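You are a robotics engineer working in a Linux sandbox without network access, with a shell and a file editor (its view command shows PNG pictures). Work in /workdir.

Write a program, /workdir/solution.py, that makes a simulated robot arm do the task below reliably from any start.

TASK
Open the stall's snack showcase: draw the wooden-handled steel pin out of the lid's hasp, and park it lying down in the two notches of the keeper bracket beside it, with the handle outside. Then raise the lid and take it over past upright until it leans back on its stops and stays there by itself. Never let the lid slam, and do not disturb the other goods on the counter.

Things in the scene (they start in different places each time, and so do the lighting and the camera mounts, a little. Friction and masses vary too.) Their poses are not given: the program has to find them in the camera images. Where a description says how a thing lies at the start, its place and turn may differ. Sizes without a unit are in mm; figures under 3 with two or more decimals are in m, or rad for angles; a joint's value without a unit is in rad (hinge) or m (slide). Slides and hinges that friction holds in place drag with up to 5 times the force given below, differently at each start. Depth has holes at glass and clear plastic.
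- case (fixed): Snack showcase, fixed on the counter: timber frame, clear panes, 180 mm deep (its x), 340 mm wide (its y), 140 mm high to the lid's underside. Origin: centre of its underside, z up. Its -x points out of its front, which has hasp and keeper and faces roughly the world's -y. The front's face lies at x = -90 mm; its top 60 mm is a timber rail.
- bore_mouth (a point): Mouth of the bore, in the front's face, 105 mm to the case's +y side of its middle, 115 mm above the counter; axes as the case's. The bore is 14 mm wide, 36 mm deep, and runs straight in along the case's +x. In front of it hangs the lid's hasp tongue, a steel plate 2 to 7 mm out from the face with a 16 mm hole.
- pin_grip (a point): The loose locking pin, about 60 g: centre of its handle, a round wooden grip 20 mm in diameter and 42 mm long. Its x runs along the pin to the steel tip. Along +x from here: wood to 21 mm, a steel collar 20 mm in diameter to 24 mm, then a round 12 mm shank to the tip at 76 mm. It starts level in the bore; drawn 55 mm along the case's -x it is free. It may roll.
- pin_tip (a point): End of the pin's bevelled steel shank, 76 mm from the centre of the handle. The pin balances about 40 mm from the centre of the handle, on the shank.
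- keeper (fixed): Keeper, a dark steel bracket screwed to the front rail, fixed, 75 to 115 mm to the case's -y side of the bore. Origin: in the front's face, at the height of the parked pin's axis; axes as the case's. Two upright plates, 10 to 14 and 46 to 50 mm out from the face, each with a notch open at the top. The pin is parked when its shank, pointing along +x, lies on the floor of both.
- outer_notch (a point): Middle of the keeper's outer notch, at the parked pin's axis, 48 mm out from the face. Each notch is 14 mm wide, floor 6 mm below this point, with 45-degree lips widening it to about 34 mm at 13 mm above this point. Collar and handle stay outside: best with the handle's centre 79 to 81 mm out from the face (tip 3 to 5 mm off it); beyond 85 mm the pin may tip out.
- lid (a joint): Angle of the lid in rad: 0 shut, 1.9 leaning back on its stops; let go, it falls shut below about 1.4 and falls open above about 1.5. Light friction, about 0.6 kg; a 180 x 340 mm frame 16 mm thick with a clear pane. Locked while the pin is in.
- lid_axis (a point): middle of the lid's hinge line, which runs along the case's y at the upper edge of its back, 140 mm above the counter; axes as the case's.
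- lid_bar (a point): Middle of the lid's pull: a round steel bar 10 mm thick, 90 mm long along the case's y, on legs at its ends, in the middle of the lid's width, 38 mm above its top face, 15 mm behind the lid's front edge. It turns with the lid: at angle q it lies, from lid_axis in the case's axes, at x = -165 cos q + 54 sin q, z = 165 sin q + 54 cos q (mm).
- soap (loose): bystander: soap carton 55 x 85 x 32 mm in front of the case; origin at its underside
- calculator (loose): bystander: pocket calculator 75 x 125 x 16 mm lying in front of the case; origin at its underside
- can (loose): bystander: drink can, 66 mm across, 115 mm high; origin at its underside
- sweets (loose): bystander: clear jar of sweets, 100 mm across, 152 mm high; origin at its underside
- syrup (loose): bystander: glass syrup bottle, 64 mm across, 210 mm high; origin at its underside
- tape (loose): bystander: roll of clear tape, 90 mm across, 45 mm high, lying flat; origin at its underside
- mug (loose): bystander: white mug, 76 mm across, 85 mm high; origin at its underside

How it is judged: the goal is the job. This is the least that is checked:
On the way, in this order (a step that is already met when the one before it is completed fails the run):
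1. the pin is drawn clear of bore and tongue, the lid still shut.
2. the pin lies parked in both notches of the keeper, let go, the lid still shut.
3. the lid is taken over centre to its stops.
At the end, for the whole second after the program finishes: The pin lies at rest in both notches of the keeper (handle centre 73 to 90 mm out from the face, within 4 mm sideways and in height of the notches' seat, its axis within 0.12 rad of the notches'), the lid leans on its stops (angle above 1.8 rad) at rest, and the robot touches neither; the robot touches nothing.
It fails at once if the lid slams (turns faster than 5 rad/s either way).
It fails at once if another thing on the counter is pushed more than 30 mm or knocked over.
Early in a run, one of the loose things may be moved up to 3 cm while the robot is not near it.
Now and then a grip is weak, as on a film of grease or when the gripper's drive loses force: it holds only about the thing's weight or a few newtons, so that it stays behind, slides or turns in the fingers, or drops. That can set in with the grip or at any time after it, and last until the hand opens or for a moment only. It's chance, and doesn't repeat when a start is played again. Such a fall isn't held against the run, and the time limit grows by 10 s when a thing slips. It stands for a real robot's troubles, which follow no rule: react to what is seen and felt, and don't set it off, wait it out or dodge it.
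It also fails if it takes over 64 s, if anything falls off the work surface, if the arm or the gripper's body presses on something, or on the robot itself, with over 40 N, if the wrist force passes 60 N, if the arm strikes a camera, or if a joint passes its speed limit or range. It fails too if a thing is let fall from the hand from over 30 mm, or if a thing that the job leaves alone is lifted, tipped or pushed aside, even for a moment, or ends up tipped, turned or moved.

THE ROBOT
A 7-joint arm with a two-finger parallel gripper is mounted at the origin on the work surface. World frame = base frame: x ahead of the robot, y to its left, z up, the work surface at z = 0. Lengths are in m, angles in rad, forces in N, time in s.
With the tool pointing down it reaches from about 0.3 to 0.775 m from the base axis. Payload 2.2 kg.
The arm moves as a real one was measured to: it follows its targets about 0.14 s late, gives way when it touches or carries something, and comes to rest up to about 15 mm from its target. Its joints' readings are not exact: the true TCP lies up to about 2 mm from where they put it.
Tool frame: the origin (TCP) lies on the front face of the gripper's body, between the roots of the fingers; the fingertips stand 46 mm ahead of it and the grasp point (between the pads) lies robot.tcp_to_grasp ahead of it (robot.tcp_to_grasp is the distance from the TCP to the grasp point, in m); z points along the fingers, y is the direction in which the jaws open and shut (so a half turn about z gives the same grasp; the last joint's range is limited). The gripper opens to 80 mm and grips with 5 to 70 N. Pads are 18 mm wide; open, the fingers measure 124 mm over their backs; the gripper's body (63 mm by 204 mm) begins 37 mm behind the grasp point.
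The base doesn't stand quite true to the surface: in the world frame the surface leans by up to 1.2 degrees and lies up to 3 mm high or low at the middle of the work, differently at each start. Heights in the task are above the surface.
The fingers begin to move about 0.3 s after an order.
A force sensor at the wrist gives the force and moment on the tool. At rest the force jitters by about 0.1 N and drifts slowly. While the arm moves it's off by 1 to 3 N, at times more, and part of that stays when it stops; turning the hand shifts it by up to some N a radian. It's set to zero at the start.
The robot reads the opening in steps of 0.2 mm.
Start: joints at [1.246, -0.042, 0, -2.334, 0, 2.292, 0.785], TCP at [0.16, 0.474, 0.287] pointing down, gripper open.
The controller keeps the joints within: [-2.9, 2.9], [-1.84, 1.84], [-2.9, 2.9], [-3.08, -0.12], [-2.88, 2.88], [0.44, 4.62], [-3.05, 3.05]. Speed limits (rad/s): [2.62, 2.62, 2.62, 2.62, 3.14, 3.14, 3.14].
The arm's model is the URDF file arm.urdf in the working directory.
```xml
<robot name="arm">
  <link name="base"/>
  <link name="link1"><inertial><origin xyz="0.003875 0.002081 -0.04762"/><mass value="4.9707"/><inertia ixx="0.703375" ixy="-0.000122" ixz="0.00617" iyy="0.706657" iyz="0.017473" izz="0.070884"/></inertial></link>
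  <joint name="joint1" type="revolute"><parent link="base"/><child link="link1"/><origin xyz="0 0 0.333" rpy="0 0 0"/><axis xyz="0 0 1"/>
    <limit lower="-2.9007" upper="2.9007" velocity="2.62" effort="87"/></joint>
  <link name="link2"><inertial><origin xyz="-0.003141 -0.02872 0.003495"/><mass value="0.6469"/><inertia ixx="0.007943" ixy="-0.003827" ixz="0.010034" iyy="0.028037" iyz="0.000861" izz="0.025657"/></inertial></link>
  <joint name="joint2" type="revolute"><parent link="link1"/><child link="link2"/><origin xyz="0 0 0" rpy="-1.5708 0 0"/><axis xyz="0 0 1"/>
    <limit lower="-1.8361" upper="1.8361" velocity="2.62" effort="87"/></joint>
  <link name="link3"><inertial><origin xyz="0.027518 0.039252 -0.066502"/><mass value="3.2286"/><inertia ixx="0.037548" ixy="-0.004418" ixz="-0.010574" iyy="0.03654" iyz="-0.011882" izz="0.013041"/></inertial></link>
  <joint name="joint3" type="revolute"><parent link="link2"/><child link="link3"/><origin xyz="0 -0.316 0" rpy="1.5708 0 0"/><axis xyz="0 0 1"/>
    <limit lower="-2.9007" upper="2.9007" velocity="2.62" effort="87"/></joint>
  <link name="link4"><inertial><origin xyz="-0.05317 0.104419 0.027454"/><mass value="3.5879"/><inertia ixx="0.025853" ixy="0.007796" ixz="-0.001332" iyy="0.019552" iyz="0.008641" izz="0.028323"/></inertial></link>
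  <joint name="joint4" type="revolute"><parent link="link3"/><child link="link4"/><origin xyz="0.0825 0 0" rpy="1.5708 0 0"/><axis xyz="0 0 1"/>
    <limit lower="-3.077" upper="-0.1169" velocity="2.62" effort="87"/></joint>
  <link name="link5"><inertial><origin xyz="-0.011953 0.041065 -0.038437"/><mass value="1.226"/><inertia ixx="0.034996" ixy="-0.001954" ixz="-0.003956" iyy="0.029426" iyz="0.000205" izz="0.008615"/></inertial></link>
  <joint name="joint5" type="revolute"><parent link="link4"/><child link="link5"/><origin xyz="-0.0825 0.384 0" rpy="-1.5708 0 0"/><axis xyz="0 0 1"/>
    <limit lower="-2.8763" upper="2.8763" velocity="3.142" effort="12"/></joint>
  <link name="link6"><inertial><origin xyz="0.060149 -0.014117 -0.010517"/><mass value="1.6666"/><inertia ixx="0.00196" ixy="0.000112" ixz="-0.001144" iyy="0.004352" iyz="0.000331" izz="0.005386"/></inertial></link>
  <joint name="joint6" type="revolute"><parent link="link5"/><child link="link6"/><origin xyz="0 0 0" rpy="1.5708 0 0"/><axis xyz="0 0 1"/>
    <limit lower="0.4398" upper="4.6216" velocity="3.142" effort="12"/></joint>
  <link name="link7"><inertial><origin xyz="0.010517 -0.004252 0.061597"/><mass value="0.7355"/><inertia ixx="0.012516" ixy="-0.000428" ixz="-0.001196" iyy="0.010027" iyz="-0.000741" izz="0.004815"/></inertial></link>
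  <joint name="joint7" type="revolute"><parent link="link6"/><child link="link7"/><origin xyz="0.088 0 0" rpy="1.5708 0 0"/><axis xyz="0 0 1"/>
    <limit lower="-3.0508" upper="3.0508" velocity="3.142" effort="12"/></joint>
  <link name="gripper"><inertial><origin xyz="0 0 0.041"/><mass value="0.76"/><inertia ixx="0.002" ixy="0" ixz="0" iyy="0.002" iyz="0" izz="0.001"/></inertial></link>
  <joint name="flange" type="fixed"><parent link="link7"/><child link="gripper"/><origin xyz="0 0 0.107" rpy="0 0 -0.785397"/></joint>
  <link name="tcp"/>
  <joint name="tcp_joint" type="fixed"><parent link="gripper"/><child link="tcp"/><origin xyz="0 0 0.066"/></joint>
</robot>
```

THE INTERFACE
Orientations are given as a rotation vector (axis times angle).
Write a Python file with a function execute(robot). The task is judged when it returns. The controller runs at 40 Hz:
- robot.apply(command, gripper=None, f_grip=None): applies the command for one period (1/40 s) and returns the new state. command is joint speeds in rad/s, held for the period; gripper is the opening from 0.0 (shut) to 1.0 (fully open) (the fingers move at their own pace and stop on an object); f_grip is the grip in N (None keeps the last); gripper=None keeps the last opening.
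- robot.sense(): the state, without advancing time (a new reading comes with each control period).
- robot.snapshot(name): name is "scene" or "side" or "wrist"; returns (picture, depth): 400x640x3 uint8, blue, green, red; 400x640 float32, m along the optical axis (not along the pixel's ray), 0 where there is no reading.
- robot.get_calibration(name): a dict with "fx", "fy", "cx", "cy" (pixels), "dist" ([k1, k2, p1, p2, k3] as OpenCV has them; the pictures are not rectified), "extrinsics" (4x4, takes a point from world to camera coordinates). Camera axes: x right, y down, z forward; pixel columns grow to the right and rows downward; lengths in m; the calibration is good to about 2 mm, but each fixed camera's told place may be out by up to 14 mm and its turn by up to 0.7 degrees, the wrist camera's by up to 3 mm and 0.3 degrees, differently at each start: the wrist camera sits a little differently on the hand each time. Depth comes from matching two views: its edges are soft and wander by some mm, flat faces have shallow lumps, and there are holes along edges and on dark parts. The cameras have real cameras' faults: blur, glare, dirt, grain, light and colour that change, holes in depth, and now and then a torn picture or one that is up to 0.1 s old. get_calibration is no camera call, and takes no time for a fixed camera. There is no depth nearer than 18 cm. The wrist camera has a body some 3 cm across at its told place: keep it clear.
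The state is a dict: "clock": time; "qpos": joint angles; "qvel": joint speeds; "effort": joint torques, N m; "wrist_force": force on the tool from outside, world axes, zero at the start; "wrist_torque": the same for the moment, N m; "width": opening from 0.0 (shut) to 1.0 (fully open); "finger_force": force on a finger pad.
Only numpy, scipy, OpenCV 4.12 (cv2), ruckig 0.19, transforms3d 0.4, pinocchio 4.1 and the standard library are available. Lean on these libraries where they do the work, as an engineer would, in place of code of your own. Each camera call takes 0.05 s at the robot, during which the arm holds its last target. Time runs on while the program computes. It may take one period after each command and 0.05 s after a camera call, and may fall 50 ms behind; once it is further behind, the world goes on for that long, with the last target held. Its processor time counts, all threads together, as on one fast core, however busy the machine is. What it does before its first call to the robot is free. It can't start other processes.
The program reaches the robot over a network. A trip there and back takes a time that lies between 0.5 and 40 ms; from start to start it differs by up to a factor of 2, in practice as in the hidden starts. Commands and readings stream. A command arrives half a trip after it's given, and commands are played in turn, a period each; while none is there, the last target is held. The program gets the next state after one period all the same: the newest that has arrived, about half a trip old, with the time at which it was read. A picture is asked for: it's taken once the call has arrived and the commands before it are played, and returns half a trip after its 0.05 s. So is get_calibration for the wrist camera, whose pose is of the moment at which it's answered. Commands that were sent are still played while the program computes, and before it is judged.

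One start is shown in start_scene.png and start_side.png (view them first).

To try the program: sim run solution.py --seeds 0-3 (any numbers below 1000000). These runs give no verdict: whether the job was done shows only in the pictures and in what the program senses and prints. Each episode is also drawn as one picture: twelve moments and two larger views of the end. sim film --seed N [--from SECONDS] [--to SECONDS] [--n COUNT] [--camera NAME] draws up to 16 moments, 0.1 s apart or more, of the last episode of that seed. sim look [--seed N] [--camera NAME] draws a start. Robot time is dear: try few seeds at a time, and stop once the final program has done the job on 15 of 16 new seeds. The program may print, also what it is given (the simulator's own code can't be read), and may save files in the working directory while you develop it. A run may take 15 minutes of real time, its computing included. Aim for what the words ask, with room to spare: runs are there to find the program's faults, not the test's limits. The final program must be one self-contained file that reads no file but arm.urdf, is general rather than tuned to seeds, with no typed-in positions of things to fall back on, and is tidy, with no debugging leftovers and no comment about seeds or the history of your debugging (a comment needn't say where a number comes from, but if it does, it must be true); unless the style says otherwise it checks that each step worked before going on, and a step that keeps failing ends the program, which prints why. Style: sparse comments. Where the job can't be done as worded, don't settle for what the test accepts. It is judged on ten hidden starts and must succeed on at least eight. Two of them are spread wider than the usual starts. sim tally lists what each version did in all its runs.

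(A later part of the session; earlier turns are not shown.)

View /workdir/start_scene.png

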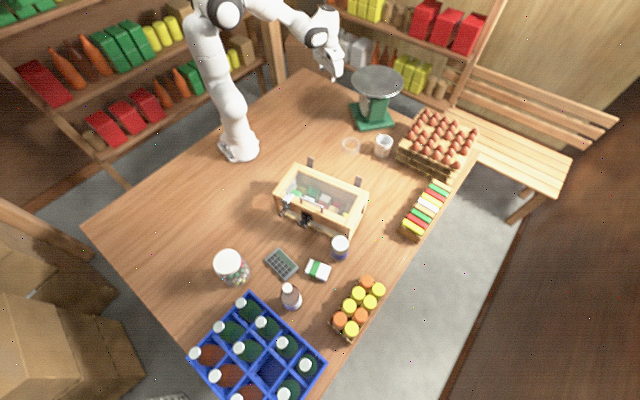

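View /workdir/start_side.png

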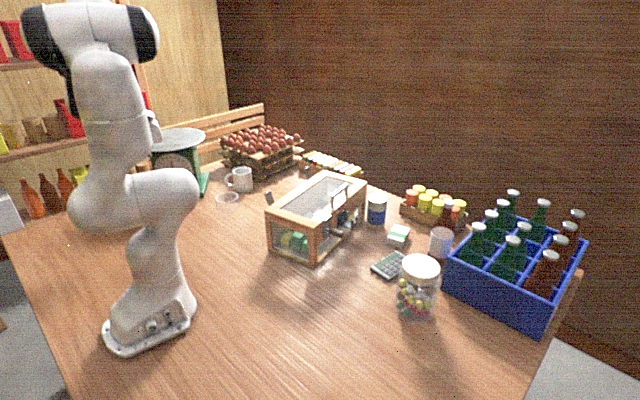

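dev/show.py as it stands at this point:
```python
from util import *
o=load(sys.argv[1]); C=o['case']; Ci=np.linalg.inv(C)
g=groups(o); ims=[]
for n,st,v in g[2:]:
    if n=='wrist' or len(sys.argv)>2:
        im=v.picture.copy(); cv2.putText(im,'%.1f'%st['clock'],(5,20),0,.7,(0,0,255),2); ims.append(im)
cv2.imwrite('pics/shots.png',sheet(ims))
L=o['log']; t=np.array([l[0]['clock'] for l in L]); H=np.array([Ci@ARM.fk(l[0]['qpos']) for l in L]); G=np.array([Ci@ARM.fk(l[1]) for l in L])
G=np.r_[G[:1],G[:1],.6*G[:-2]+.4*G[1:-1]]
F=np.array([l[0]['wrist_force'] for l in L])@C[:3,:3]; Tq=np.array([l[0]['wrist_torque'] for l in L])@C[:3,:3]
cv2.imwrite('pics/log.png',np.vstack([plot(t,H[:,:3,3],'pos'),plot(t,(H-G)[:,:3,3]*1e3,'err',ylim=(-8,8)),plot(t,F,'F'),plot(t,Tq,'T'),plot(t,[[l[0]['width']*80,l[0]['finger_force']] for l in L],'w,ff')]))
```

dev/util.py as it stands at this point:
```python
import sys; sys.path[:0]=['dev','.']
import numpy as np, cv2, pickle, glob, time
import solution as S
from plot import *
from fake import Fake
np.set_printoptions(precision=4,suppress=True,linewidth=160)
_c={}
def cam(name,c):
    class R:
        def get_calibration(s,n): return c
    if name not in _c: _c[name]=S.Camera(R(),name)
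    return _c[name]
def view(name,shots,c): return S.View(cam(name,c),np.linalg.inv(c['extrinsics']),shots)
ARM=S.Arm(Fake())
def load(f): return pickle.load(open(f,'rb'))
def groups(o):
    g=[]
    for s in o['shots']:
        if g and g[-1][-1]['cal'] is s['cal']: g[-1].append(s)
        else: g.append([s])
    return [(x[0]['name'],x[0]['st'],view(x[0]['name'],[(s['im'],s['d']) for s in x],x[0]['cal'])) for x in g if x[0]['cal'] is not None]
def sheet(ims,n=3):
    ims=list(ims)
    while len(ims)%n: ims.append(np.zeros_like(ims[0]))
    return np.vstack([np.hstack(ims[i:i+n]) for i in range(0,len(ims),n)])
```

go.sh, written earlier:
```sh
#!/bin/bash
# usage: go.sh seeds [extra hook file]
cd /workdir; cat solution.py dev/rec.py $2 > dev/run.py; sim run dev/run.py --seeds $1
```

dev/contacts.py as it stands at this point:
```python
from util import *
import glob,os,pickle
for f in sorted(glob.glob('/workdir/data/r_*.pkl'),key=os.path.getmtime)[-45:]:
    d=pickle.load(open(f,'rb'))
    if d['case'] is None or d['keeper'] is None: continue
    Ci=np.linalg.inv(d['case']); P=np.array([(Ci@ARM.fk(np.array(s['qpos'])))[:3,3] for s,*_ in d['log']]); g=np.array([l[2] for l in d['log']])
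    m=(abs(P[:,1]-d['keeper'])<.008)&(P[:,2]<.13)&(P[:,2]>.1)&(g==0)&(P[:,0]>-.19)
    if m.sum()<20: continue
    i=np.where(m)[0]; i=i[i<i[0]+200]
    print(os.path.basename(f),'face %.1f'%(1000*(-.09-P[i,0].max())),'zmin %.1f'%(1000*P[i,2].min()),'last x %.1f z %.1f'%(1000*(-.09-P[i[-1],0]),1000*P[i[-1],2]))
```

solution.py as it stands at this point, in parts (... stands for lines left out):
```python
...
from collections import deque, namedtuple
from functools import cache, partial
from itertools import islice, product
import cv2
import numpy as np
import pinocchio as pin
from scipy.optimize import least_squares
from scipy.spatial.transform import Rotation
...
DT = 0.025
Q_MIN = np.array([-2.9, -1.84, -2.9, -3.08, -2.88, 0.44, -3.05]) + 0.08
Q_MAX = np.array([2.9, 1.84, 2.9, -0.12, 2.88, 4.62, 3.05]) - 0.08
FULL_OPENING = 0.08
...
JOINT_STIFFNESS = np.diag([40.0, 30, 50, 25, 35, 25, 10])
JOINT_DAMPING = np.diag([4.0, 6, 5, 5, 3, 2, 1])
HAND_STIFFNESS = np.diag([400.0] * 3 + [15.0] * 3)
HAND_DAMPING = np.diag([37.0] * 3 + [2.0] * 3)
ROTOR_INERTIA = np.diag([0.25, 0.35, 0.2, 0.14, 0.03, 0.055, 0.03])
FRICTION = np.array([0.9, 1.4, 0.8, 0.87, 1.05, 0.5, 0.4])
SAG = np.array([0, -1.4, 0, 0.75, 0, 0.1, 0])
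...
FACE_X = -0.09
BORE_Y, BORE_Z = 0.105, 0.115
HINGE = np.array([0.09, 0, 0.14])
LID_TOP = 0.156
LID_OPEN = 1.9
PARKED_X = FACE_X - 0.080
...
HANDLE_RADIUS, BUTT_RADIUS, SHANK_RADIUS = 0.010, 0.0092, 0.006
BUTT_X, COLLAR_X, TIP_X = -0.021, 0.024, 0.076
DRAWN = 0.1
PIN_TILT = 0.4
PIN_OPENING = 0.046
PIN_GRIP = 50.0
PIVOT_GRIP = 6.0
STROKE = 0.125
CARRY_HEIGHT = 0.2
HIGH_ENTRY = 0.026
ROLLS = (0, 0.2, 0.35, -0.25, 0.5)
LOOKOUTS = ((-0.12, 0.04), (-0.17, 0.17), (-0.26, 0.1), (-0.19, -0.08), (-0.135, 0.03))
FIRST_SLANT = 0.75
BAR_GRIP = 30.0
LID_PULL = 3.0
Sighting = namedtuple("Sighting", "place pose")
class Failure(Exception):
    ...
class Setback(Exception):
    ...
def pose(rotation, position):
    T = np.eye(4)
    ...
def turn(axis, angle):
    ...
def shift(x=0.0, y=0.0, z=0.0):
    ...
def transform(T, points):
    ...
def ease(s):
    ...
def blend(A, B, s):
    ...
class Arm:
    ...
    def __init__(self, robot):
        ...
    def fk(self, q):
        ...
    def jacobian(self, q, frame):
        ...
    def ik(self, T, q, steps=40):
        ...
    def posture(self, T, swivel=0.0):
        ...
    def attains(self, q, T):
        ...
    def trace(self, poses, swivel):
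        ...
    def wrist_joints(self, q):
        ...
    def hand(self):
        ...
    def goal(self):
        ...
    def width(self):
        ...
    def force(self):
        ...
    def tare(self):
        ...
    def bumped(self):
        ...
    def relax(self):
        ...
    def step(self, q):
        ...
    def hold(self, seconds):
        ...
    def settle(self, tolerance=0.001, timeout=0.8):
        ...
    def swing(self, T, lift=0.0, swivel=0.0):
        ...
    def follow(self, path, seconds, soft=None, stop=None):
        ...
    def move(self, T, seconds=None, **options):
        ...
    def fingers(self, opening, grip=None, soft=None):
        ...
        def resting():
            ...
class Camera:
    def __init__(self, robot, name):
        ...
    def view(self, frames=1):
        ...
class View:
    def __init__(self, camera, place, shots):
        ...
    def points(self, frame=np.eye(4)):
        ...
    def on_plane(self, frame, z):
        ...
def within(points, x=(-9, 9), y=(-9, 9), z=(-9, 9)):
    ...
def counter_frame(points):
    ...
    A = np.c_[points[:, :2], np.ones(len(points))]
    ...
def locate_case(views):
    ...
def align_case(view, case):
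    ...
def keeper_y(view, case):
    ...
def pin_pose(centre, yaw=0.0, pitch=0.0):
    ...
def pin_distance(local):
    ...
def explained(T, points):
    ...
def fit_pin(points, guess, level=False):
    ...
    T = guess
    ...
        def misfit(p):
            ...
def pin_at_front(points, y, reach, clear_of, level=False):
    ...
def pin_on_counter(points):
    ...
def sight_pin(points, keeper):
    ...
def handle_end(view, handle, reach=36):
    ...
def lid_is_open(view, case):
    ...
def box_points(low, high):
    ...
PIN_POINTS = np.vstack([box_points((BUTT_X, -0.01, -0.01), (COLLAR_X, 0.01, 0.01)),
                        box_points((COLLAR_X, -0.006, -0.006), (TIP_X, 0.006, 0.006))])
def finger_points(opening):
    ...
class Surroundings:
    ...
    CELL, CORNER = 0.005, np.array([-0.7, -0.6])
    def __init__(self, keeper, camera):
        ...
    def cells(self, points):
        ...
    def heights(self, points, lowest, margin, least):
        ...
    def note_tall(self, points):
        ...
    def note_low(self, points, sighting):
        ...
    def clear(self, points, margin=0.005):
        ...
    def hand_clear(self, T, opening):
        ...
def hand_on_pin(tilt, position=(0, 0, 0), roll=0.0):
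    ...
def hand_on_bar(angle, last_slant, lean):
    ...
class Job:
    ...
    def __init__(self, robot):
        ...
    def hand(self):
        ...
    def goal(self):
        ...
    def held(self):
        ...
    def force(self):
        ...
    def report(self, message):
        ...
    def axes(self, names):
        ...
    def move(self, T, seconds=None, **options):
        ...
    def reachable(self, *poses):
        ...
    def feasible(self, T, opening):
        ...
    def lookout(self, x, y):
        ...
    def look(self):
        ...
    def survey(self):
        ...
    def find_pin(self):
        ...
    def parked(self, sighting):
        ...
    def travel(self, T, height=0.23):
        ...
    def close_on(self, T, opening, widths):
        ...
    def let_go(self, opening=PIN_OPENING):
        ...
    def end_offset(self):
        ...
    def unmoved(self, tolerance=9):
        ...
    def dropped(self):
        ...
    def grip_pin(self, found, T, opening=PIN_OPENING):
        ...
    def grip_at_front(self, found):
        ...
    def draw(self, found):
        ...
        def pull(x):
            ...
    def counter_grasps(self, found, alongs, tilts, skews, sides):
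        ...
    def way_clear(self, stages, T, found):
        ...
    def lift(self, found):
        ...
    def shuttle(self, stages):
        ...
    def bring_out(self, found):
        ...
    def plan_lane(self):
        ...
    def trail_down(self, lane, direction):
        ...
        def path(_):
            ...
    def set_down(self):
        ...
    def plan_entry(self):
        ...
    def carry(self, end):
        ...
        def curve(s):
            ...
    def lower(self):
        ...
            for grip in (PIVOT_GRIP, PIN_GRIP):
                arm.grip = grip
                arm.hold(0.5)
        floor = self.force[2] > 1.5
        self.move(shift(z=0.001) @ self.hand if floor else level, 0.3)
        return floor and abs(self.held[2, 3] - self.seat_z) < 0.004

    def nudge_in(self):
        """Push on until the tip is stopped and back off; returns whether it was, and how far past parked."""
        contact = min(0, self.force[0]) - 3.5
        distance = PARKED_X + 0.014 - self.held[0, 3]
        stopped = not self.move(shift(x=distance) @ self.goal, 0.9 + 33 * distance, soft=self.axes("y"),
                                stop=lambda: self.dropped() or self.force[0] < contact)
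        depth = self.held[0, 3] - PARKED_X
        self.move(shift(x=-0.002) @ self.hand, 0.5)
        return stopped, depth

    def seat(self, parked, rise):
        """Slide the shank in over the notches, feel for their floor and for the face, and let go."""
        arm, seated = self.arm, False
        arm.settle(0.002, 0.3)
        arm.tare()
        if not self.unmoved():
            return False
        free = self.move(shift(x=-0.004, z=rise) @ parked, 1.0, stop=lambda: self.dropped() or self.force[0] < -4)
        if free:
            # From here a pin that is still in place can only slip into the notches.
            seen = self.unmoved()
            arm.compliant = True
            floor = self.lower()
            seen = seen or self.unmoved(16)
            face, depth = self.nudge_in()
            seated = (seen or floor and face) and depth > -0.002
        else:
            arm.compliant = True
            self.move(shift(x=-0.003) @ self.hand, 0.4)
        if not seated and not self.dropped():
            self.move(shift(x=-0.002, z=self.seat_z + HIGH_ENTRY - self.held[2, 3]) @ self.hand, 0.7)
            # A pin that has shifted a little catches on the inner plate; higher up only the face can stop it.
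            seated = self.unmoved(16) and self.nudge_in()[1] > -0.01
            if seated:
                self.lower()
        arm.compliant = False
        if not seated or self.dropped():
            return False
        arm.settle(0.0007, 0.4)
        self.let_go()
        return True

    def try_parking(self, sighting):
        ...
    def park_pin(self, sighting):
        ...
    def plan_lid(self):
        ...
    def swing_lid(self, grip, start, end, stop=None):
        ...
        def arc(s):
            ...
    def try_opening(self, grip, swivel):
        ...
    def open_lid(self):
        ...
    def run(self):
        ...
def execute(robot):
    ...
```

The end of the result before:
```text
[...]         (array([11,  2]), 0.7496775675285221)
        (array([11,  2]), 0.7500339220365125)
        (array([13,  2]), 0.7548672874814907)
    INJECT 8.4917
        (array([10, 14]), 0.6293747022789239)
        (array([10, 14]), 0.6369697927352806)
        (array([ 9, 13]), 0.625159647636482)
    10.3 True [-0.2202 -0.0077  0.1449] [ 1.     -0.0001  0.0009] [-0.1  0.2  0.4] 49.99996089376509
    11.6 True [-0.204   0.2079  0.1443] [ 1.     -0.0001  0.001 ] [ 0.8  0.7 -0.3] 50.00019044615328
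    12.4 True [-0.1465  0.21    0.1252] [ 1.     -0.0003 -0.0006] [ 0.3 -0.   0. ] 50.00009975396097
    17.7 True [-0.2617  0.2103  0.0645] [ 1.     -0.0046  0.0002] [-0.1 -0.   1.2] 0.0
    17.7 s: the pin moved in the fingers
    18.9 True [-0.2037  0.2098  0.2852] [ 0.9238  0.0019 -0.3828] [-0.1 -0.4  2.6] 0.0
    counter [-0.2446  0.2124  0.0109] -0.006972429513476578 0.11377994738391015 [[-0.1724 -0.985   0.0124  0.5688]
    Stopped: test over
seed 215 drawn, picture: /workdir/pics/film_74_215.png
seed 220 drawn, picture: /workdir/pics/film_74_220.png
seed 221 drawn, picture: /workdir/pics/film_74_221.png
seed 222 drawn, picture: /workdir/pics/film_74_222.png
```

```bash
cd /workdir && for d in 0.008 -0.008; do cat dev/hook1.py > dev/hook2.py; cat >> dev/hook2.py <<EOF
_d=Job.draw
def _dr(j,f):
    _d(j,f); j.grasp=shift(x=-($d))@j.grasp; j.end_in_picture=j.end_offset()[0]; print('SHIFT',$d)
Job.draw=_dr
EOF
dev/go.sh 223 dev/hook2.py 2>&1 | grep -v "^ *\[ *-\?[0-9.]* " | cut -c1-140; done
```

```text
seed 223: ran (19.04 s, 0.33 s of it while the program computed)
  peaks (forces smoothed over 0.04 s; joint_speed as a share of its limit): {'wrist_N': 2.86, 'joint_speed': 0.51}
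  printed:
        (array([3, 6]), 0.7445297006716787)
        (array([3, 6]), 0.7385038740857125)
        (array([4, 6]), 0.7431678696451862)
    7.1 True [-0.1392  0.105   0.1128] [ 1.     -0.0018  0.0002] [0.3 0.6 1.1] 49.97908467426896
        (array([3, 6]), 0.6719122363170515)
    8.3 True [-0.1902  0.105   0.1129] [ 1.     -0.0003 -0.0004] [ 0.1  0.3 -0.5] 49.98010966926813
        (array([  9, -10]), 0.6320197436399939)
    SHIFT 0.008
        (array([  8, -11]), 0.7112081135154518)
    10.8 True [-0.175  -0.0017  0.1252] [ 1.      0.0004 -0.0002] [ 0.1 -0.3  0.4] 49.979651626199484
        (array([  9, -11]), 0.7522158339088828)
    11.9 True [-0.1752 -0.0014  0.1119] [ 1.     -0.0015  0.0008] [-0.2 -0.2  1.9] 49.97922342270613
    12.3 True [-0.1752 -0.0017  0.1121] [ 1.     -0.0015  0.0008] [ 0.1 -0.6  1. ] 49.97997399419546
    13.8 True [-0.1602 -0.0016  0.1125] [ 1.     -0.0025 -0.0009] [-2.9 -0.  -0. ] 49.97853638604283
    14.3 True [-0.1611 -0.0016  0.1125] [ 1.     -0.0041 -0.001 ] [-0.1 -0.2  0. ] 49.98017521575093
    16.0 True [-0.1811 -0.0011  0.1574] [ 1.     -0.0014 -0.0005] [-0.  -0.2  0.8] 0.0
    17.1 True [-0.1143  0.0397  0.2834] [ 0.9232  0.0012 -0.3843] [-0.  -0.4  0.9] 0.0
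    keeper [-0.1697 -0.001   0.1127] -0.0016929065826096071 0.11317760776658436 [[ 0.1287 -0.9915 -0.0173  0.5688]
    Stopped: test over
    data/r_222544147.pkl t=17.7
seed 223 drawn, picture: /workdir/pics/film_75_223.png
1 run
seed 223: ran (21.74 s, 0.37 s of it while the program computed)
  peaks (forces smoothed over 0.04 s; joint_speed as a share of its limit): {'wrist_N': 4.64, 'joint_speed': 0.51}
  printed:
        (array([3, 6]), 0.7491252413462618)
        (array([4, 6]), 0.7460386842805605)
        (array([3, 6]), 0.7422352344522412)
    7.1 True [-0.1392  0.105   0.1128] [ 1.     -0.0018  0.0002] [0.3 0.4 1.2] 49.97564781457186
        (array([3, 6]), 0.679144981478118)
    8.3 True [-0.1902  0.105   0.1129] [ 1.     -0.0003 -0.0004] [-0.   0.2 -0.4] 49.97733408585191
        (array([-2, 29]), 0.5568499431405702)
    SHIFT -0.008
        (array([-3, 30]), 0.5613235202344496)
    10.8 True [-0.1762 -0.0021  0.1251] [ 1.    -0.001 -0.001] [-0.3 -0.1  0.3] 49.97692164033651
        (array([-4, 28]), 0.6517924456913282)
    12.0 True [-0.1762 -0.0017  0.112 ] [ 1.     -0.0026 -0.0001] [-0.3  0.   2.2] 49.97702490538359
    12.4 True [-0.1763 -0.0019  0.1121] [ 1.     -0.0027 -0.    ] [-0.  -0.3  1. ] 49.978084824979305
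    13.0 False [-0.176  -0.0021  0.1127] [ 1.     -0.0054 -0.0021] [-3.5  0.2  0.6] 49.97553588822484
    13.5 True [-0.1767 -0.0021  0.1127] [ 1.     -0.0073 -0.0027] [-0.  -0.3  0.1] 49.97784359380603
    14.2 True [-0.1783 -0.0025  0.1392] [ 1.     -0.0094 -0.0013] [ 0.2 -0.1  0.2] 49.97708212584257
        (array([-4, 27]), 0.6428818378327414)
    15.0 False [-0.173  -0.0024  0.1387] [ 0.9999 -0.0098 -0.0044] [-3.6  0.1  0.7] 49.9748732149601
    15.5 True [-0.1738 -0.0025  0.1388] [ 0.9999 -0.0117 -0.0043] [-0.2 -0.1  0. ] 49.97711615636945
    16.6 True [-0.1761 -0.0021  0.112 ] [ 0.9999 -0.012  -0.0054] [-3.1  1.3  2.3] 49.97511835768819
    17.0 True [-0.1762 -0.0021  0.1122] [ 0.9999 -0.0121 -0.0052] [-1.4  1.3  1.4] 49.97628852725029
    18.7 True [-0.1949 -0.0009  0.1579] [ 0.9999 -0.012  -0.0054] [-0.4 -0.2  0.6] 0.0
    19.8 True [-0.129   0.0396  0.2896] [ 0.9232  0.001  -0.3843] [-0.1 -0.5  1.5] 0.0
    keeper [-0.1671 -0.0016  0.1127] -0.001961516332477107 0.11310604563699424 [[ 0.1277 -0.9917 -0.0173  0.5687]
    Stopped: test over
    data/r_222576631.pkl t=20.4
seed 223 drawn, picture: /workdir/pics/film_76_223.png
1 run
```

```bash
cd /workdir && python3 - <<'EOF'
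s=open('solution.py').read()
s=s.replace("def nudge_in(self):","def nudge_in(self, back):")
s=s.replace('''        depth = self.held[0, 3] - PARKED_X
        self.move(shift(x=-0.002) @ self.hand, 0.5)''','''        depth = self.held[0, 3] - PARKED_X
        self.move(shift(x=-back) @ self.hand, 0.5)''')
s=s.replace("face, depth = self.nudge_in()","face, depth = self.nudge_in(0.002)")
s=s.replace("self.nudge_in()[1] > -0.01","self.nudge_in(0.005)[1] > -0.01")
open('solution.py','w').write(s)
EOF
sed -n '/def lower(self)/,/def park_pin/p' solution.py; awk 'length>120' solution.py; cd dev && PYTHONPATH=/workdir OMP_NUM_THREADS=1; cd /workdir; OMP_NUM_THREADS=1 timeout 3000 python3 dev/dry.py
```

```text
    def lower(self):
        """Sink onto the notches' floor and take the load off; returns whether it was felt at its height."""
        arm = self.arm
        level = shift(z=self.seat_z - self.held[2, 3]) @ self.hand
        self.move(shift(z=-0.005) @ level, 1.1, soft=self.axes("y"), stop=self.dropped)
        arm.hold(0.1)
        if self.force[2] > 1.5 and self.held[2, 3] > self.seat_z + 0.003:
            # The tip touched first: a light grip lets the pin turn level.
            for grip in (PIVOT_GRIP, PIN_GRIP):
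                arm.grip = grip
                arm.hold(0.5)
        floor = self.force[2] > 1.5
        self.move(shift(z=0.001) @ self.hand if floor else level, 0.3)
        return floor and abs(self.held[2, 3] - self.seat_z) < 0.004

    def nudge_in(self, back):
        """Push on until the tip is stopped and back off; returns whether it was, and how far past parked."""
        contact = min(0, self.force[0]) - 3.5
        distance = PARKED_X + 0.014 - self.held[0, 3]
        stopped = not self.move(shift(x=distance) @ self.goal, 0.9 + 33 * distance, soft=self.axes("y"),
                                stop=lambda: self.dropped() or self.force[0] < contact)
        depth = self.held[0, 3] - PARKED_X
        self.move(shift(x=-back) @ self.hand, 0.5)
        return stopped, depth

    def seat(self, parked, rise):
        """Slide the shank in over the notches, feel for their floor and for the face, and let go."""
        arm, seated = self.arm, False
        arm.settle(0.002, 0.3)
        arm.tare()
        if not self.unmoved():
            return False
        free = self.move(shift(x=-0.004, z=rise) @ parked, 1.0, stop=lambda: self.dropped() or self.force[0] < -4)
        if free:
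            # From here a pin that is still in place can only slip into the notches.
            seen = self.unmoved()
            arm.compliant = True
            floor = self.lower()
            seen = seen or self.unmoved(16)
            face, depth = self.nudge_in(0.002)
            seated = (seen or floor and face) and depth > -0.002
        else:
            arm.compliant = True
            self.move(shift(x=-0.003) @ self.hand, 0.4)
        if not seated and not self.dropped():
            self.move(shift(x=-0.002, z=self.seat_z + HIGH_ENTRY - self.held[2, 3]) @ self.hand, 0.7)
            # A pin that has shifted a little catches on the inner plate; higher up only the face can stop it.
            seated = self.unmoved(16) and self.nudge_in(0.005)[1] > -0.01
            if seated:
                self.lower()
        arm.compliant = False
        if not seated or self.dropped():
            return False
        arm.settle(0.0007, 0.4)
        self.let_go()
        return True

    def try_parking(self, sighting):
        place, found = sighting
        if place == "bore":
            self.draw(found)
        elif place == "keeper":
            self.grip_at_front(found)
            self.move(shift(z=0.015 + TIP_X * max(0, -found[2, 0])) @ self.goal)
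        else:
            self.lift(found)
        parked, entry = self.plan_entry()
        if place == "counter":
            self.travel(shift(*entry) @ parked, CARRY_HEIGHT)
        else:
            self.carry(shift(*entry) @ parked)
        if self.seat(parked, entry[2]):
            return
        if self.dropped():
            raise Setback("the pin dropped from the fingers")
        self.set_down()
        raise Setback("the pin moved in the fingers")

    def park_pin(self, sighting):
Traceback (most recent call last):
  File "/workdir/dev/dry.py", line 1, in <module>
    from util import *
  File "/workdir/dev/util.py", line 2, in <module>
    import numpy as np, cv2, pickle, glob, time
ModuleNotFoundError: No module named 'cv2'
```

```bash
cd /workdir; OMP_NUM_THREADS=1 timeout 3000 python3 dev/dry.py
```

```bash
cd /workdir; md5sum solution.py; sim run solution.py --seeds 300-307
```

```text
usual 40 / 40 v=1.86 26.9
x1.5 149 / 150 v=1.92 27.3
   [ 0.657  0.18  -0.412  0.023  0.   ] FAIL the lid's stops are out of the arm's reach t=15.4
slip 60 / 60 v=1.92 46.8
```

```text
9d4494d8257feb5bc11f75fd701e0fda  solution.py
seed 300: ran (30.49 s, 0.39 s of it while the program computed)
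  peaks (forces smoothed over 0.04 s; joint_speed as a share of its limit): {'wrist_N': 8.85, 'joint_speed': 0.57}
  printed:
    17.0 s: the pin is parked, its handle 80.0 mm out and 2.2 mm aside
    29.1 s: the lid leans on its stops
seed 301: ran (30.93 s, 0.38 s of it while the program computed)
  peaks (forces smoothed over 0.04 s; joint_speed as a share of its limit): {'wrist_N': 4.88, 'joint_speed': 0.55}
  printed:
    17.6 s: the pin is parked, its handle 79.0 mm out and -1.3 mm aside
    29.6 s: the lid leans on its stops
seed 302: ran (38.22 s, 0.46 s of it while the program computed)
  peaks (forces smoothed over 0.04 s; joint_speed as a share of its limit): {'wrist_N': 6.37, 'joint_speed': 0.57}
  printed:
    8.9 s: the pin slipped while it was drawn
    10.2 s: the pin is not parked yet, it is at the bore
    24.7 s: the pin is parked, its handle 79.2 mm out and 1.4 mm aside
    36.9 s: the lid leans on its stops
seed 303: ran (30.61 s, 0.22 s of it while the program computed)
  peaks (forces smoothed over 0.04 s; joint_speed as a share of its limit): {'wrist_N': 13.05, 'joint_speed': 0.58}
  printed:
    16.9 s: the pin is parked, its handle 79.7 mm out and 0.8 mm aside
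    29.2 s: the lid leans on its stops
seed 304: ran (30.5 s, 0.42 s of it while the program computed)
  peaks (forces smoothed over 0.04 s; joint_speed as a share of its limit): {'wrist_N': 12.29, 'joint_speed': 0.57}
  printed:
    16.9 s: the pin is parked, its handle 80.6 mm out and -0.5 mm aside
    29.1 s: the lid leans on its stops
seed 305: ran (30.71 s, 0.27 s of it while the program computed)
  peaks (forces smoothed over 0.04 s; joint_speed as a share of its limit): {'wrist_N': 7.2, 'joint_speed': 0.56}
  printed:
    17.2 s: the pin is parked, its handle 79.2 mm out and 0.9 mm aside
    29.4 s: the lid leans on its stops
seed 306: stopped at 74.00 s: out of time (74.0 s, 0.85 s of it while the program computed)
  peaks (forces smoothed over 0.04 s; joint_speed as a share of its limit): {'wrist_N': 3.39, 'joint_speed': 0.45}
  printed:
    17.5 s: the pin moved in the fingers
    19.2 s: the pin is not parked yet, it is at the counter
    33.6 s: the pin moved in the fingers
    35.3 s: the pin is not parked yet, it is at the counter
    49.8 s: the pin moved in the fingers
    51.5 s: the pin is not parked yet, it is at the counter
    65.7 s: the pin moved in the fingers
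    67.4 s: the pin is not parked yet, it is at the counter
seed 307: ran (30.95 s, 0.4 s of it while the program computed)
  peaks (forces smoothed over 0.04 s; joint_speed as a share of its limit): {'wrist_N': 8.32, 'joint_speed': 0.56}
  printed:
    17.5 s: the pin is parked, its handle 79.3 mm out and 1.2 mm aside
    29.6 s: the lid leans on its stops
seed 300 drawn, picture: /workdir/pics/film_84_300.png
seed 301 drawn, picture: /workdir/pics/film_84_301.png
seed 302 drawn, picture: /workdir/pics/film_84_302.png
seed 303 drawn, picture: /workdir/pics/film_84_303.png
seed 304 drawn, picture: /workdir/pics/film_84_304.png
seed 305 drawn, picture: /workdir/pics/film_84_305.png
seed 306 drawn, picture: /workdir/pics/film_84_306.png
seed 307 drawn, picture: /workdir/pics/film_84_307.png
8 run
```

```bash
cd /workdir; dev/go.sh 306 dev/hook1.py 2>&1 | cut -c1-140 | tee /tmp/o.txt; python3 dev/show.py $(grep -o 'data/r_[0-9]*.pkl' /tmp/o.txt)
```

View /workdir/pics/shots.png

```text
seed 306: ran (20.67 s, 0.4 s of it while the program computed)
  peaks (forces smoothed over 0.04 s; joint_speed as a share of its limit): {'wrist_N': 1.91, 'joint_speed': 0.45}
  printed:
        (array([9, 8]), 0.5453347298692356)
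        (array([9, 8]), 0.5250435633140264)
        (array([9, 9]), 0.5380225155760247)
    6.9 True [-0.1396  0.1048  0.1144] [ 1.     -0.0029  0.0009] [ 0.  -0.6  0.6] 49.400049448013306
        (array([9, 9]), 0.531663024619128)
    8.1 True [-0.1896  0.105   0.1143] [1.     0.0002 0.0003] [ 0.   0.1 -0.4] 49.38899226486683
        (array([ 8, 10]), 0.2706374652572917)
        (array([8, 9]), 0.24990860831692574)
        (array([ 8, 10]), 0.24513975677944075)
    10.2 True [-0.2202  0.0224  0.145 ] [ 1.     -0.0001  0.0007] [ 0.2 -0.2  0.7] 49.38787043094635
    11.4 True [-0.2043  0.2083  0.1443] [ 1.      0.0011 -0.0009] [ 0.2  0.4 -0.2] 49.38726045191288
    12.2 True [-0.1465  0.2099  0.1253] [ 1.     -0.0003 -0.0003] [ 0.7 -0.2  0. ] 49.386981055140495
    17.5 True [-0.2614  0.2109  0.0634] [ 1.     -0.0049  0.0004] [-0.2 -0.1  0.5] 0.0
    17.5 s: the pin moved in the fingers
    18.7 True [-0.2038  0.2101  0.2853] [ 0.9237  0.0016 -0.3832] [ 0.2 -0.1  1.9] 0.0
    counter [-0.2458  0.2136  0.011 ] 0.02330698138946373 0.1144518179247021 [[-0.1681 -0.9857  0.0071  0.6087]
     [ 0.9856 -0.1682 -0.0174  0.132 ]
     [ 0.0183  0.0041  0.9998  0.0029]
     [ 0.      0.      0.      1.    ]]
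    Stopped: test over
    data/r_222796561.pkl t=19.4
seed 306 drawn, picture: /workdir/pics/film_85_306.png
1 run
```

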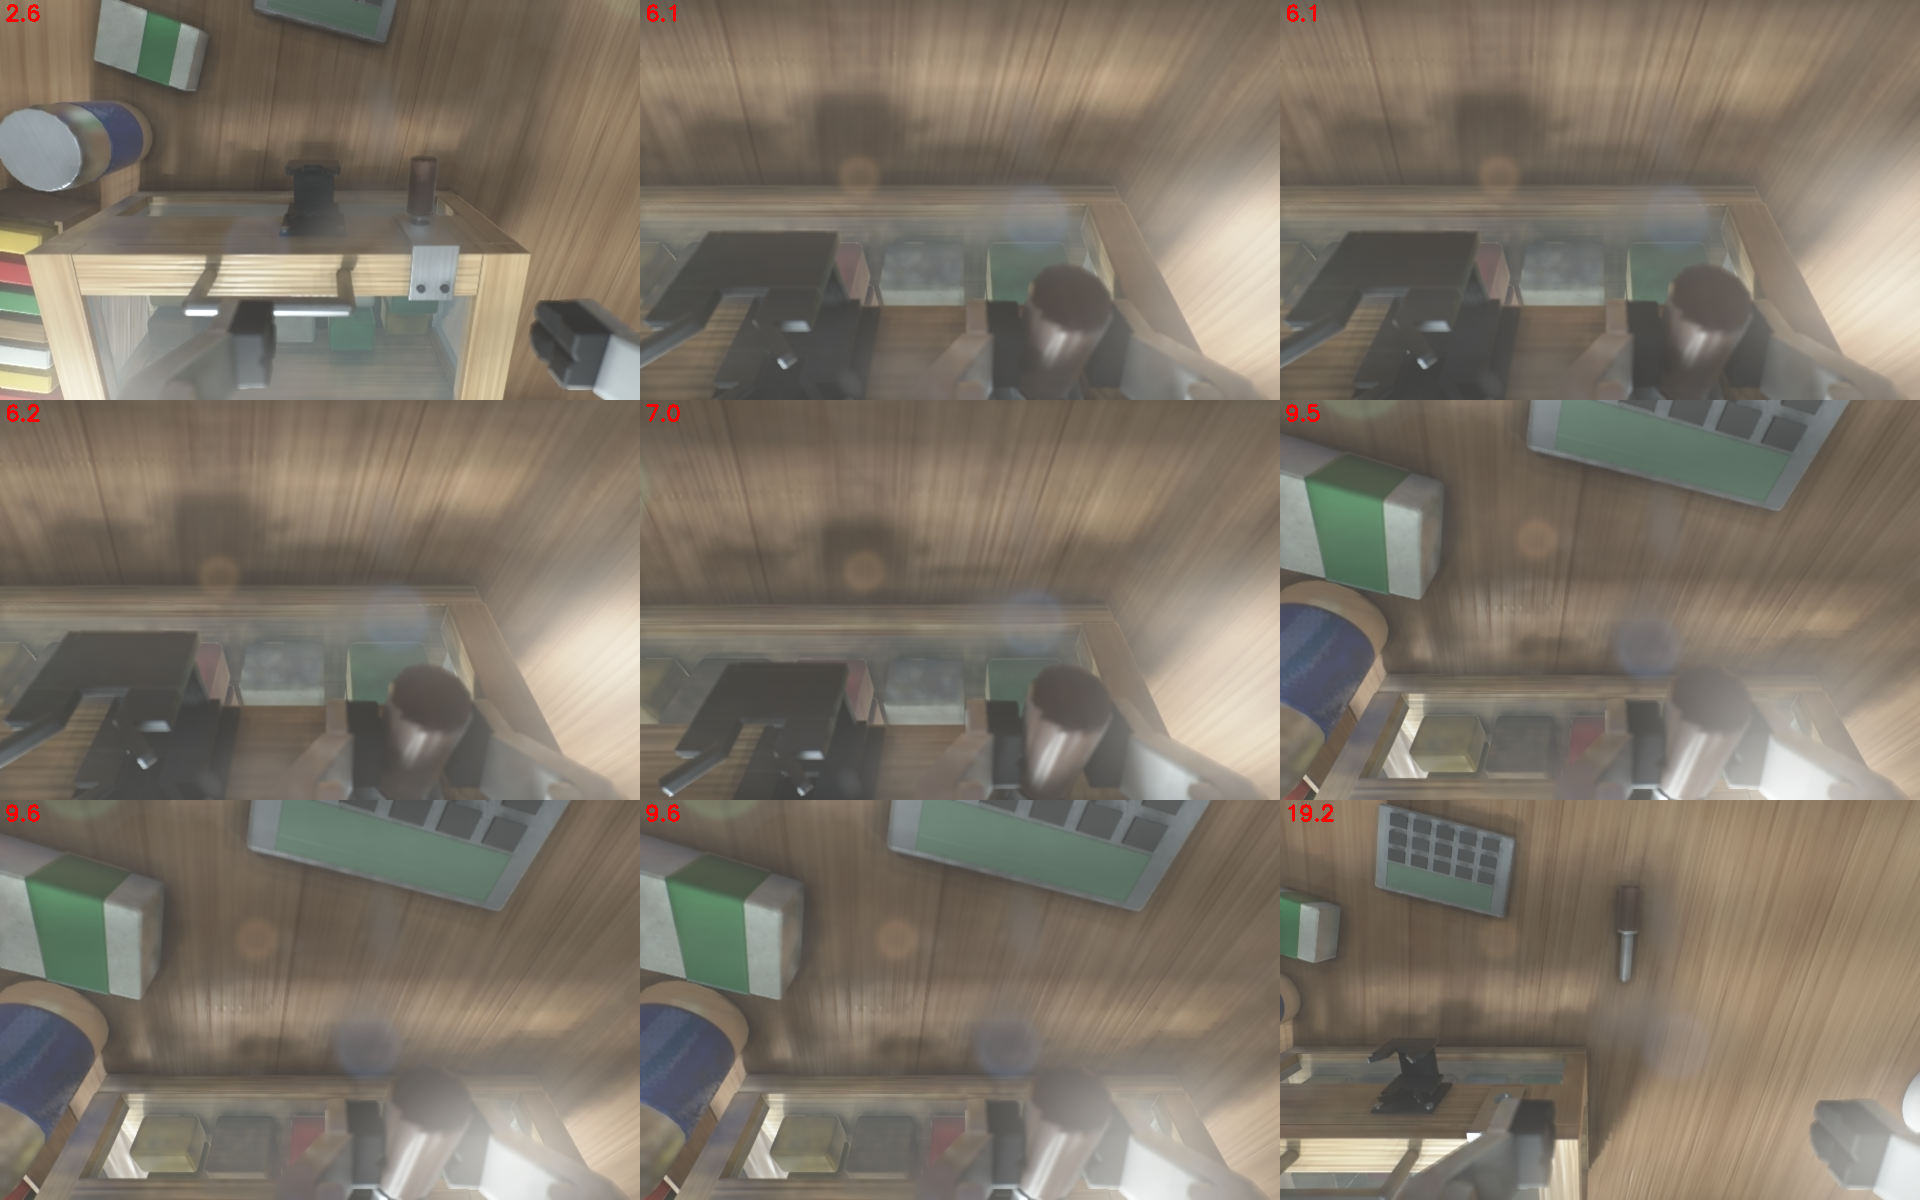

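```bash
cd /workdir; cat > dev/match.py <<'EOF'
from util import *
import os
def he(view, handle, mode, reach=36):
    angles = np.linspace(0, 2 * np.pi, 72, endpoint=False)
    rim = np.c_[np.full(72, S.BUTT_X), S.BUTT_RADIUS * np.cos(angles), S.BUTT_RADIUS * np.sin(angles)]
    rim = S.transform(np.linalg.inv(view.place) @ handle, rim)
    outline = cv2.projectPoints(rim, np.zeros(3), np.zeros(3), view.camera.matrix, view.camera.dist)[0][:, 0]
    tangents = (np.roll(outline, -1, axis=0) - np.roll(outline, 1, axis=0)) @ (1, 1j)
    corners = outline.round().astype(int) - reach
    origin, size = corners.min(axis=0), np.ptp(corners, axis=0) + 2 * reach + 1
    patch = cv2.getRectSubPix(view.picture, size.tolist(), (origin + (size - 1) / 2).tolist(), patchType=cv2.CV_32F)
    colour = np.log(patch + 10)
    colour = cv2.GaussianBlur(3 * colour - 2 * colour.mean(axis=2, keepdims=True), (0, 0), 1.5)
    down, right = np.gradient(colour, axis=(0, 1))
    slope = right + 1j * down; mag=np.linalg.norm(slope, axis=2)
    soft = .015 if mode==0 else mode*np.median(mag)
    edges = (slope ** 2).sum(axis=2) / (mag + soft) ** 2
    normals = -(tangents / np.abs(tangents)) ** 2
    score = np.mean([(edges[v:v + 2 * reach + 1, u:u + 2 * reach + 1] * normal.conj()).real for (u, v), normal in zip(corners - origin, normals)], axis=0)
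    _, best, _, place = cv2.minMaxLoc(score)
    return np.array(place) - reach, best, np.median(mag)
ims=[]
for f in sorted(glob.glob('/workdir/data/r_*.pkl'),key=os.path.getmtime):
    o=load(f); ref={}; last=-9; row=[]
    for n,st,v in groups(o):
        if n!='wrist': continue
        w=st['width']*.08
        if not .016<w<.023:
            if ref: break
            continue
        H=ARM.fk(np.array(st['qpos']))@np.linalg.inv(S.hand_on_pin(.4))
        R=[he(v,H,m) for m in (0,.5,.25)]
        if not ref: ref={i:r[0] for i,r in enumerate(R)}
        if st['clock']-last>.5:
            row.append('%4.1f '%st['clock']+' '.join('%2.0f/%.2f'%(np.linalg.norm(r[0]-ref[i]),r[1]) for i,r in enumerate(R))+' m%.3f'%R[0][2])
        last=st['clock']
    if row: print(os.path.basename(f)[2:11],' | '.join(row[:5]))
EOF
OMP_NUM_THREADS=1 python3 dev/match.py
```

```text
219107314  6.2  0/0.62  0/0.62  0/0.68 m0.030 |  7.9  1/0.57  1/0.54  1/0.62 m0.037 |  9.7  1/0.61  1/0.59  1/0.68 m0.032 | 11.8  1/0.68  1/0.63  1/0.71 m0.043
219111016  5.9  0/0.51  0/0.53  0/0.60 m0.028 |  7.6  2/0.52  2/0.51  2/0.57 m0.034 |  9.5  1/0.51  1/0.47  1/0.56 m0.038 | 11.7  1/0.62  1/0.58  1/0.67 m0.041
219248808  6.3  0/0.71  0/0.69  0/0.76 m0.036 |  8.0  2/0.66  2/0.59  3/0.67 m0.051 |  9.9  1/0.69  1/0.64  1/0.72 m0.043 | 12.1  1/0.73  1/0.63  1/0.73 m0.056
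219249754  6.1  0/0.76  0/0.73  0/0.79 m0.043 |  7.8  1/0.77  1/0.70  1/0.79 m0.051 |  9.7  1/0.77  1/0.71  1/0.78 m0.050 | 11.8  0/0.79  0/0.71  0/0.79 m0.060
219252524  6.2  0/0.66  0/0.67  0/0.73 m0.029 |  7.9  2/0.69  2/0.65  2/0.74 m0.041 |  9.8  1/0.66  1/0.62  1/0.71 m0.038 | 12.0  0/0.69  0/0.62  0/0.72 m0.047
219288550  6.1  0/0.62  0/0.58  0/0.66 m0.042 |  7.8  2/0.54  2/0.47  2/0.56 m0.049 |  9.6  2/0.59  1/0.53  2/0.62 m0.047 | 11.8  1/0.55  1/0.47  1/0.57 m0.053
219292474  6.3  0/0.77  0/0.76  0/0.83 m0.031 |  8.0  1/0.72  1/0.67  1/0.78 m0.040 |  9.8  1/0.73  1/0.71  1/0.78 m0.037 | 11.9  1/0.79  1/0.72  0/0.81 m0.050
219293554  6.0  0/0.57  0/0.59  0/0.65 m0.026 |  7.6  0/0.67  0/0.65  0/0.75 m0.032 |  9.5  1/0.70  1/0.70  1/0.79 m0.030 | 11.7  0/0.68  0/0.68  0/0.77 m0.031
219297998  5.9  0/0.61  0/0.67  0/0.75 m0.021 |  7.6  1/0.54  1/0.59  2/0.70 m0.023 |  9.4  1/0.49  1/0.55  1/0.66 m0.022 | 11.5  1/0.66  1/0.64  0/0.73 m0.032
219872622  6.4  0/0.49  0/0.58  0/0.67 m0.017 |  7.4  3/0.58  3/0.64  3/0.73 m0.022
219925985  6.7  0/0.76  0/0.76  0/0.83 m0.029 |  7.7  1/0.69  1/0.68  1/0.76 m0.034
220003657  6.6  0/0.69  0/0.67  0/0.74 m0.035 |  7.5  2/0.67  2/0.63  2/0.70 m0.041 | 10.0  2/0.62  2/0.53  2/0.61 m0.060
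220052285  6.4  0/0.62  0/0.58  0/0.67 m0.040 |  7.4  0/0.62  0/0.57  0/0.67 m0.042 |  9.8  5/0.44  5/0.39  5/0.48 m0.046 | 12.7  3/0.61  3/0.52  3/0.63 m0.051
220133228  6.4  0/0.77  0/0.73  0/0.80 m0.043 |  7.2  0/0.76  0/0.72  1/0.78 m0.043 |  9.7 44/0.23 44/0.20 44/0.24 m0.049
220212448  6.7  0/0.69  0/0.69  0/0.76 m0.029 |  7.7  1/0.71  1/0.69  2/0.76 m0.035 | 10.2 35/0.32 35/0.31 36/0.33 m0.039
220517109  6.6  0/0.76  0/0.72  0/0.80 m0.042 |  7.5  2/0.75  2/0.71  2/0.77 m0.042
220582613  6.5  0/0.68  0/0.63  0/0.70 m0.047 |  7.4  2/0.74  2/0.68  2/0.77 m0.045 |  9.9 31/0.31 31/0.28 31/0.34 m0.045
221007083  6.7  0/0.67  0/0.63  0/0.72 m0.038 |  7.7  5/0.66  5/0.62  5/0.70 m0.039 | 10.2  7/0.54  7/0.48  7/0.57 m0.047 | 12.8  5/0.68  5/0.61  5/0.71 m0.048
221096020  6.4  0/0.58  0/0.57  0/0.65 m0.033 |  7.3  2/0.52  2/0.51  2/0.60 m0.032 |  9.9  2/0.55  2/0.47  2/0.57 m0.049
221287861  6.2  0/0.74  0/0.70  0/0.77 m0.041 |  7.2  3/0.72  3/0.67  3/0.75 m0.043
221333476  6.6  0/0.77  0/0.73  0/0.80 m0.042 |  7.5  1/0.78  1/0.74  1/0.81 m0.043 | 10.0  4/0.70  4/0.64  4/0.73 m0.045 | 12.6  4/0.60  4/0.51  4/0.61 m0.055
221371213  6.3  0/0.72  0/0.69  0/0.76 m0.041 |  7.2  1/0.70  1/0.66  0/0.74 m0.041 |  9.8 44/0.25 44/0.22 43/0.25 m0.057
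221407516  6.3  0/0.60  0/0.62  0/0.68 m0.025 |  7.2  0/0.61  0/0.64  0/0.70 m0.024 |  9.8 34/0.30 34/0.29 34/0.32 m0.031
221434978  6.2  0/0.72  0/0.67  0/0.75 m0.043 |  7.2  4/0.64  4/0.60  3/0.67 m0.042 |  9.7 38/0.22 36/0.20 38/0.22 m0.052
221460652  6.3  0/0.77  0/0.73  0/0.80 m0.043 |  7.2  1/0.76  1/0.72  1/0.79 m0.045 |  9.7 44/0.21 44/0.19 44/0.22 m0.049
221551385  6.3  0/0.61  0/0.64  0/0.71 m0.024 |  7.2  0/0.62  0/0.65  1/0.72 m0.023 |  9.7 33/0.31 33/0.31 32/0.33 m0.028
221728401  6.3  0/0.73  0/0.66  0/0.74 m0.057 |  7.2  1/0.72  0/0.67  1/0.74 m0.050 |  9.8  1/0.77  0/0.66  1/0.76 m0.065 | 10.8  1/0.79  1/0.69  1/0.78 m0.063
222030683  6.4  0/0.76  0/0.71  0/0.79 m0.044 |  7.3  0/0.73  0/0.68  1/0.77 m0.042 |  9.9  2/0.61  2/0.52  2/0.62 m0.051 | 10.9  0/0.74  0/0.66  1/0.76 m0.051
222162721  6.3  0/0.74  0/0.69  0/0.78 m0.044 |  7.2  0/0.73  0/0.68  0/0.77 m0.042 |  9.8  9/0.64  9/0.55  9/0.65 m0.053 | 10.9  9/0.71  9/0.62  9/0.73 m0.053
222164635  6.3  0/0.59  0/0.65  0/0.74 m0.022 |  7.1  1/0.48  1/0.57  0/0.65 m0.018 |  9.7 20/0.26 19/0.31 19/0.36 m0.019
222296668  6.4  0/0.76  0/0.71  0/0.79 m0.044 |  7.3  1/0.73  1/0.68  1/0.77 m0.043
222297932  6.4  0/0.59  0/0.62  0/0.70 m0.023 |  7.3  0/0.59  0/0.62  1/0.71 m0.025 |  9.9 30/0.45 30/0.42 29/0.51 m0.037
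222310161  6.4  0/0.62  0/0.62  0/0.69 m0.029 |  7.3  1/0.61  1/0.60  1/0.68 m0.032 |  9.8 15/0.46 14/0.39 15/0.48 m0.051 | 11.4 16/0.49 15/0.43 16/0.52 m0.049
222461025  6.5  0/0.74  0/0.71  0/0.78 m0.042 |  7.4  1/0.71  1/0.68  1/0.75 m0.037 | 10.0 27/0.50 35/0.41 26/0.53 m0.051
222461688  6.4  0/0.58  0/0.61  0/0.69 m0.023 |  7.3  1/0.58  1/0.61  2/0.70 m0.025 |  9.8 36/0.26 36/0.26 36/0.27 m0.037
222499665  6.5  0/0.75  0/0.70  0/0.78 m0.043 |  7.4  1/0.73  0/0.68  1/0.77 m0.042 | 10.0  3/0.61  3/0.53  3/0.63 m0.052 | 11.0  1/0.74  1/0.66  1/0.76 m0.052
222501788  6.6  0/0.69  0/0.63  0/0.72 m0.048 |  7.5  1/0.63  1/0.58  1/0.67 m0.044 | 10.0  2/0.50  2/0.47  2/0.55 m0.040 | 11.1  2/0.67  2/0.58  2/0.67 m0.059
222502039  6.3  0/0.76  0/0.70  0/0.79 m0.046 |  7.2  1/0.75  1/0.71  0/0.79 m0.041 |  9.8  2/0.59  2/0.52  3/0.61 m0.049 | 10.8  1/0.77  1/0.70  2/0.79 m0.048
222504636  6.2  0/0.75  0/0.71  0/0.77 m0.046 |  7.1  2/0.75  2/0.72  2/0.78 m0.043 |  9.6 12/0.62 12/0.53 12/0.63 m0.053
222544147  6.2  0/0.74  0/0.72  0/0.80 m0.036 |  7.2  0/0.67  0/0.66  1/0.73 m0.034 |  8.3  2/0.62  2/0.57  2/0.67 m0.041 |  9.8  1/0.68  1/0.60  1/0.69 m0.053 | 10.8  0/0.75  0/0.66  1/0.76 m0.055
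222576631  6.3  0/0.75  0/0.73  0/0.80 m0.036 |  7.2  0/0.68  0/0.67  1/0.74 m0.033 |  8.3  2/0.61  2/0.56  2/0.66 m0.041 |  9.8  2/0.64  2/0.57  2/0.67 m0.047 | 10.9  1/0.74  1/0.67  1/0.76 m0.049
222796561  6.1  0/0.55  0/0.67  0/0.75 m0.015 |  7.0  1/0.53  0/0.66  1/0.76 m0.016 |  9.5  2/0.27  1/0.44  1/0.55 m0.013
```

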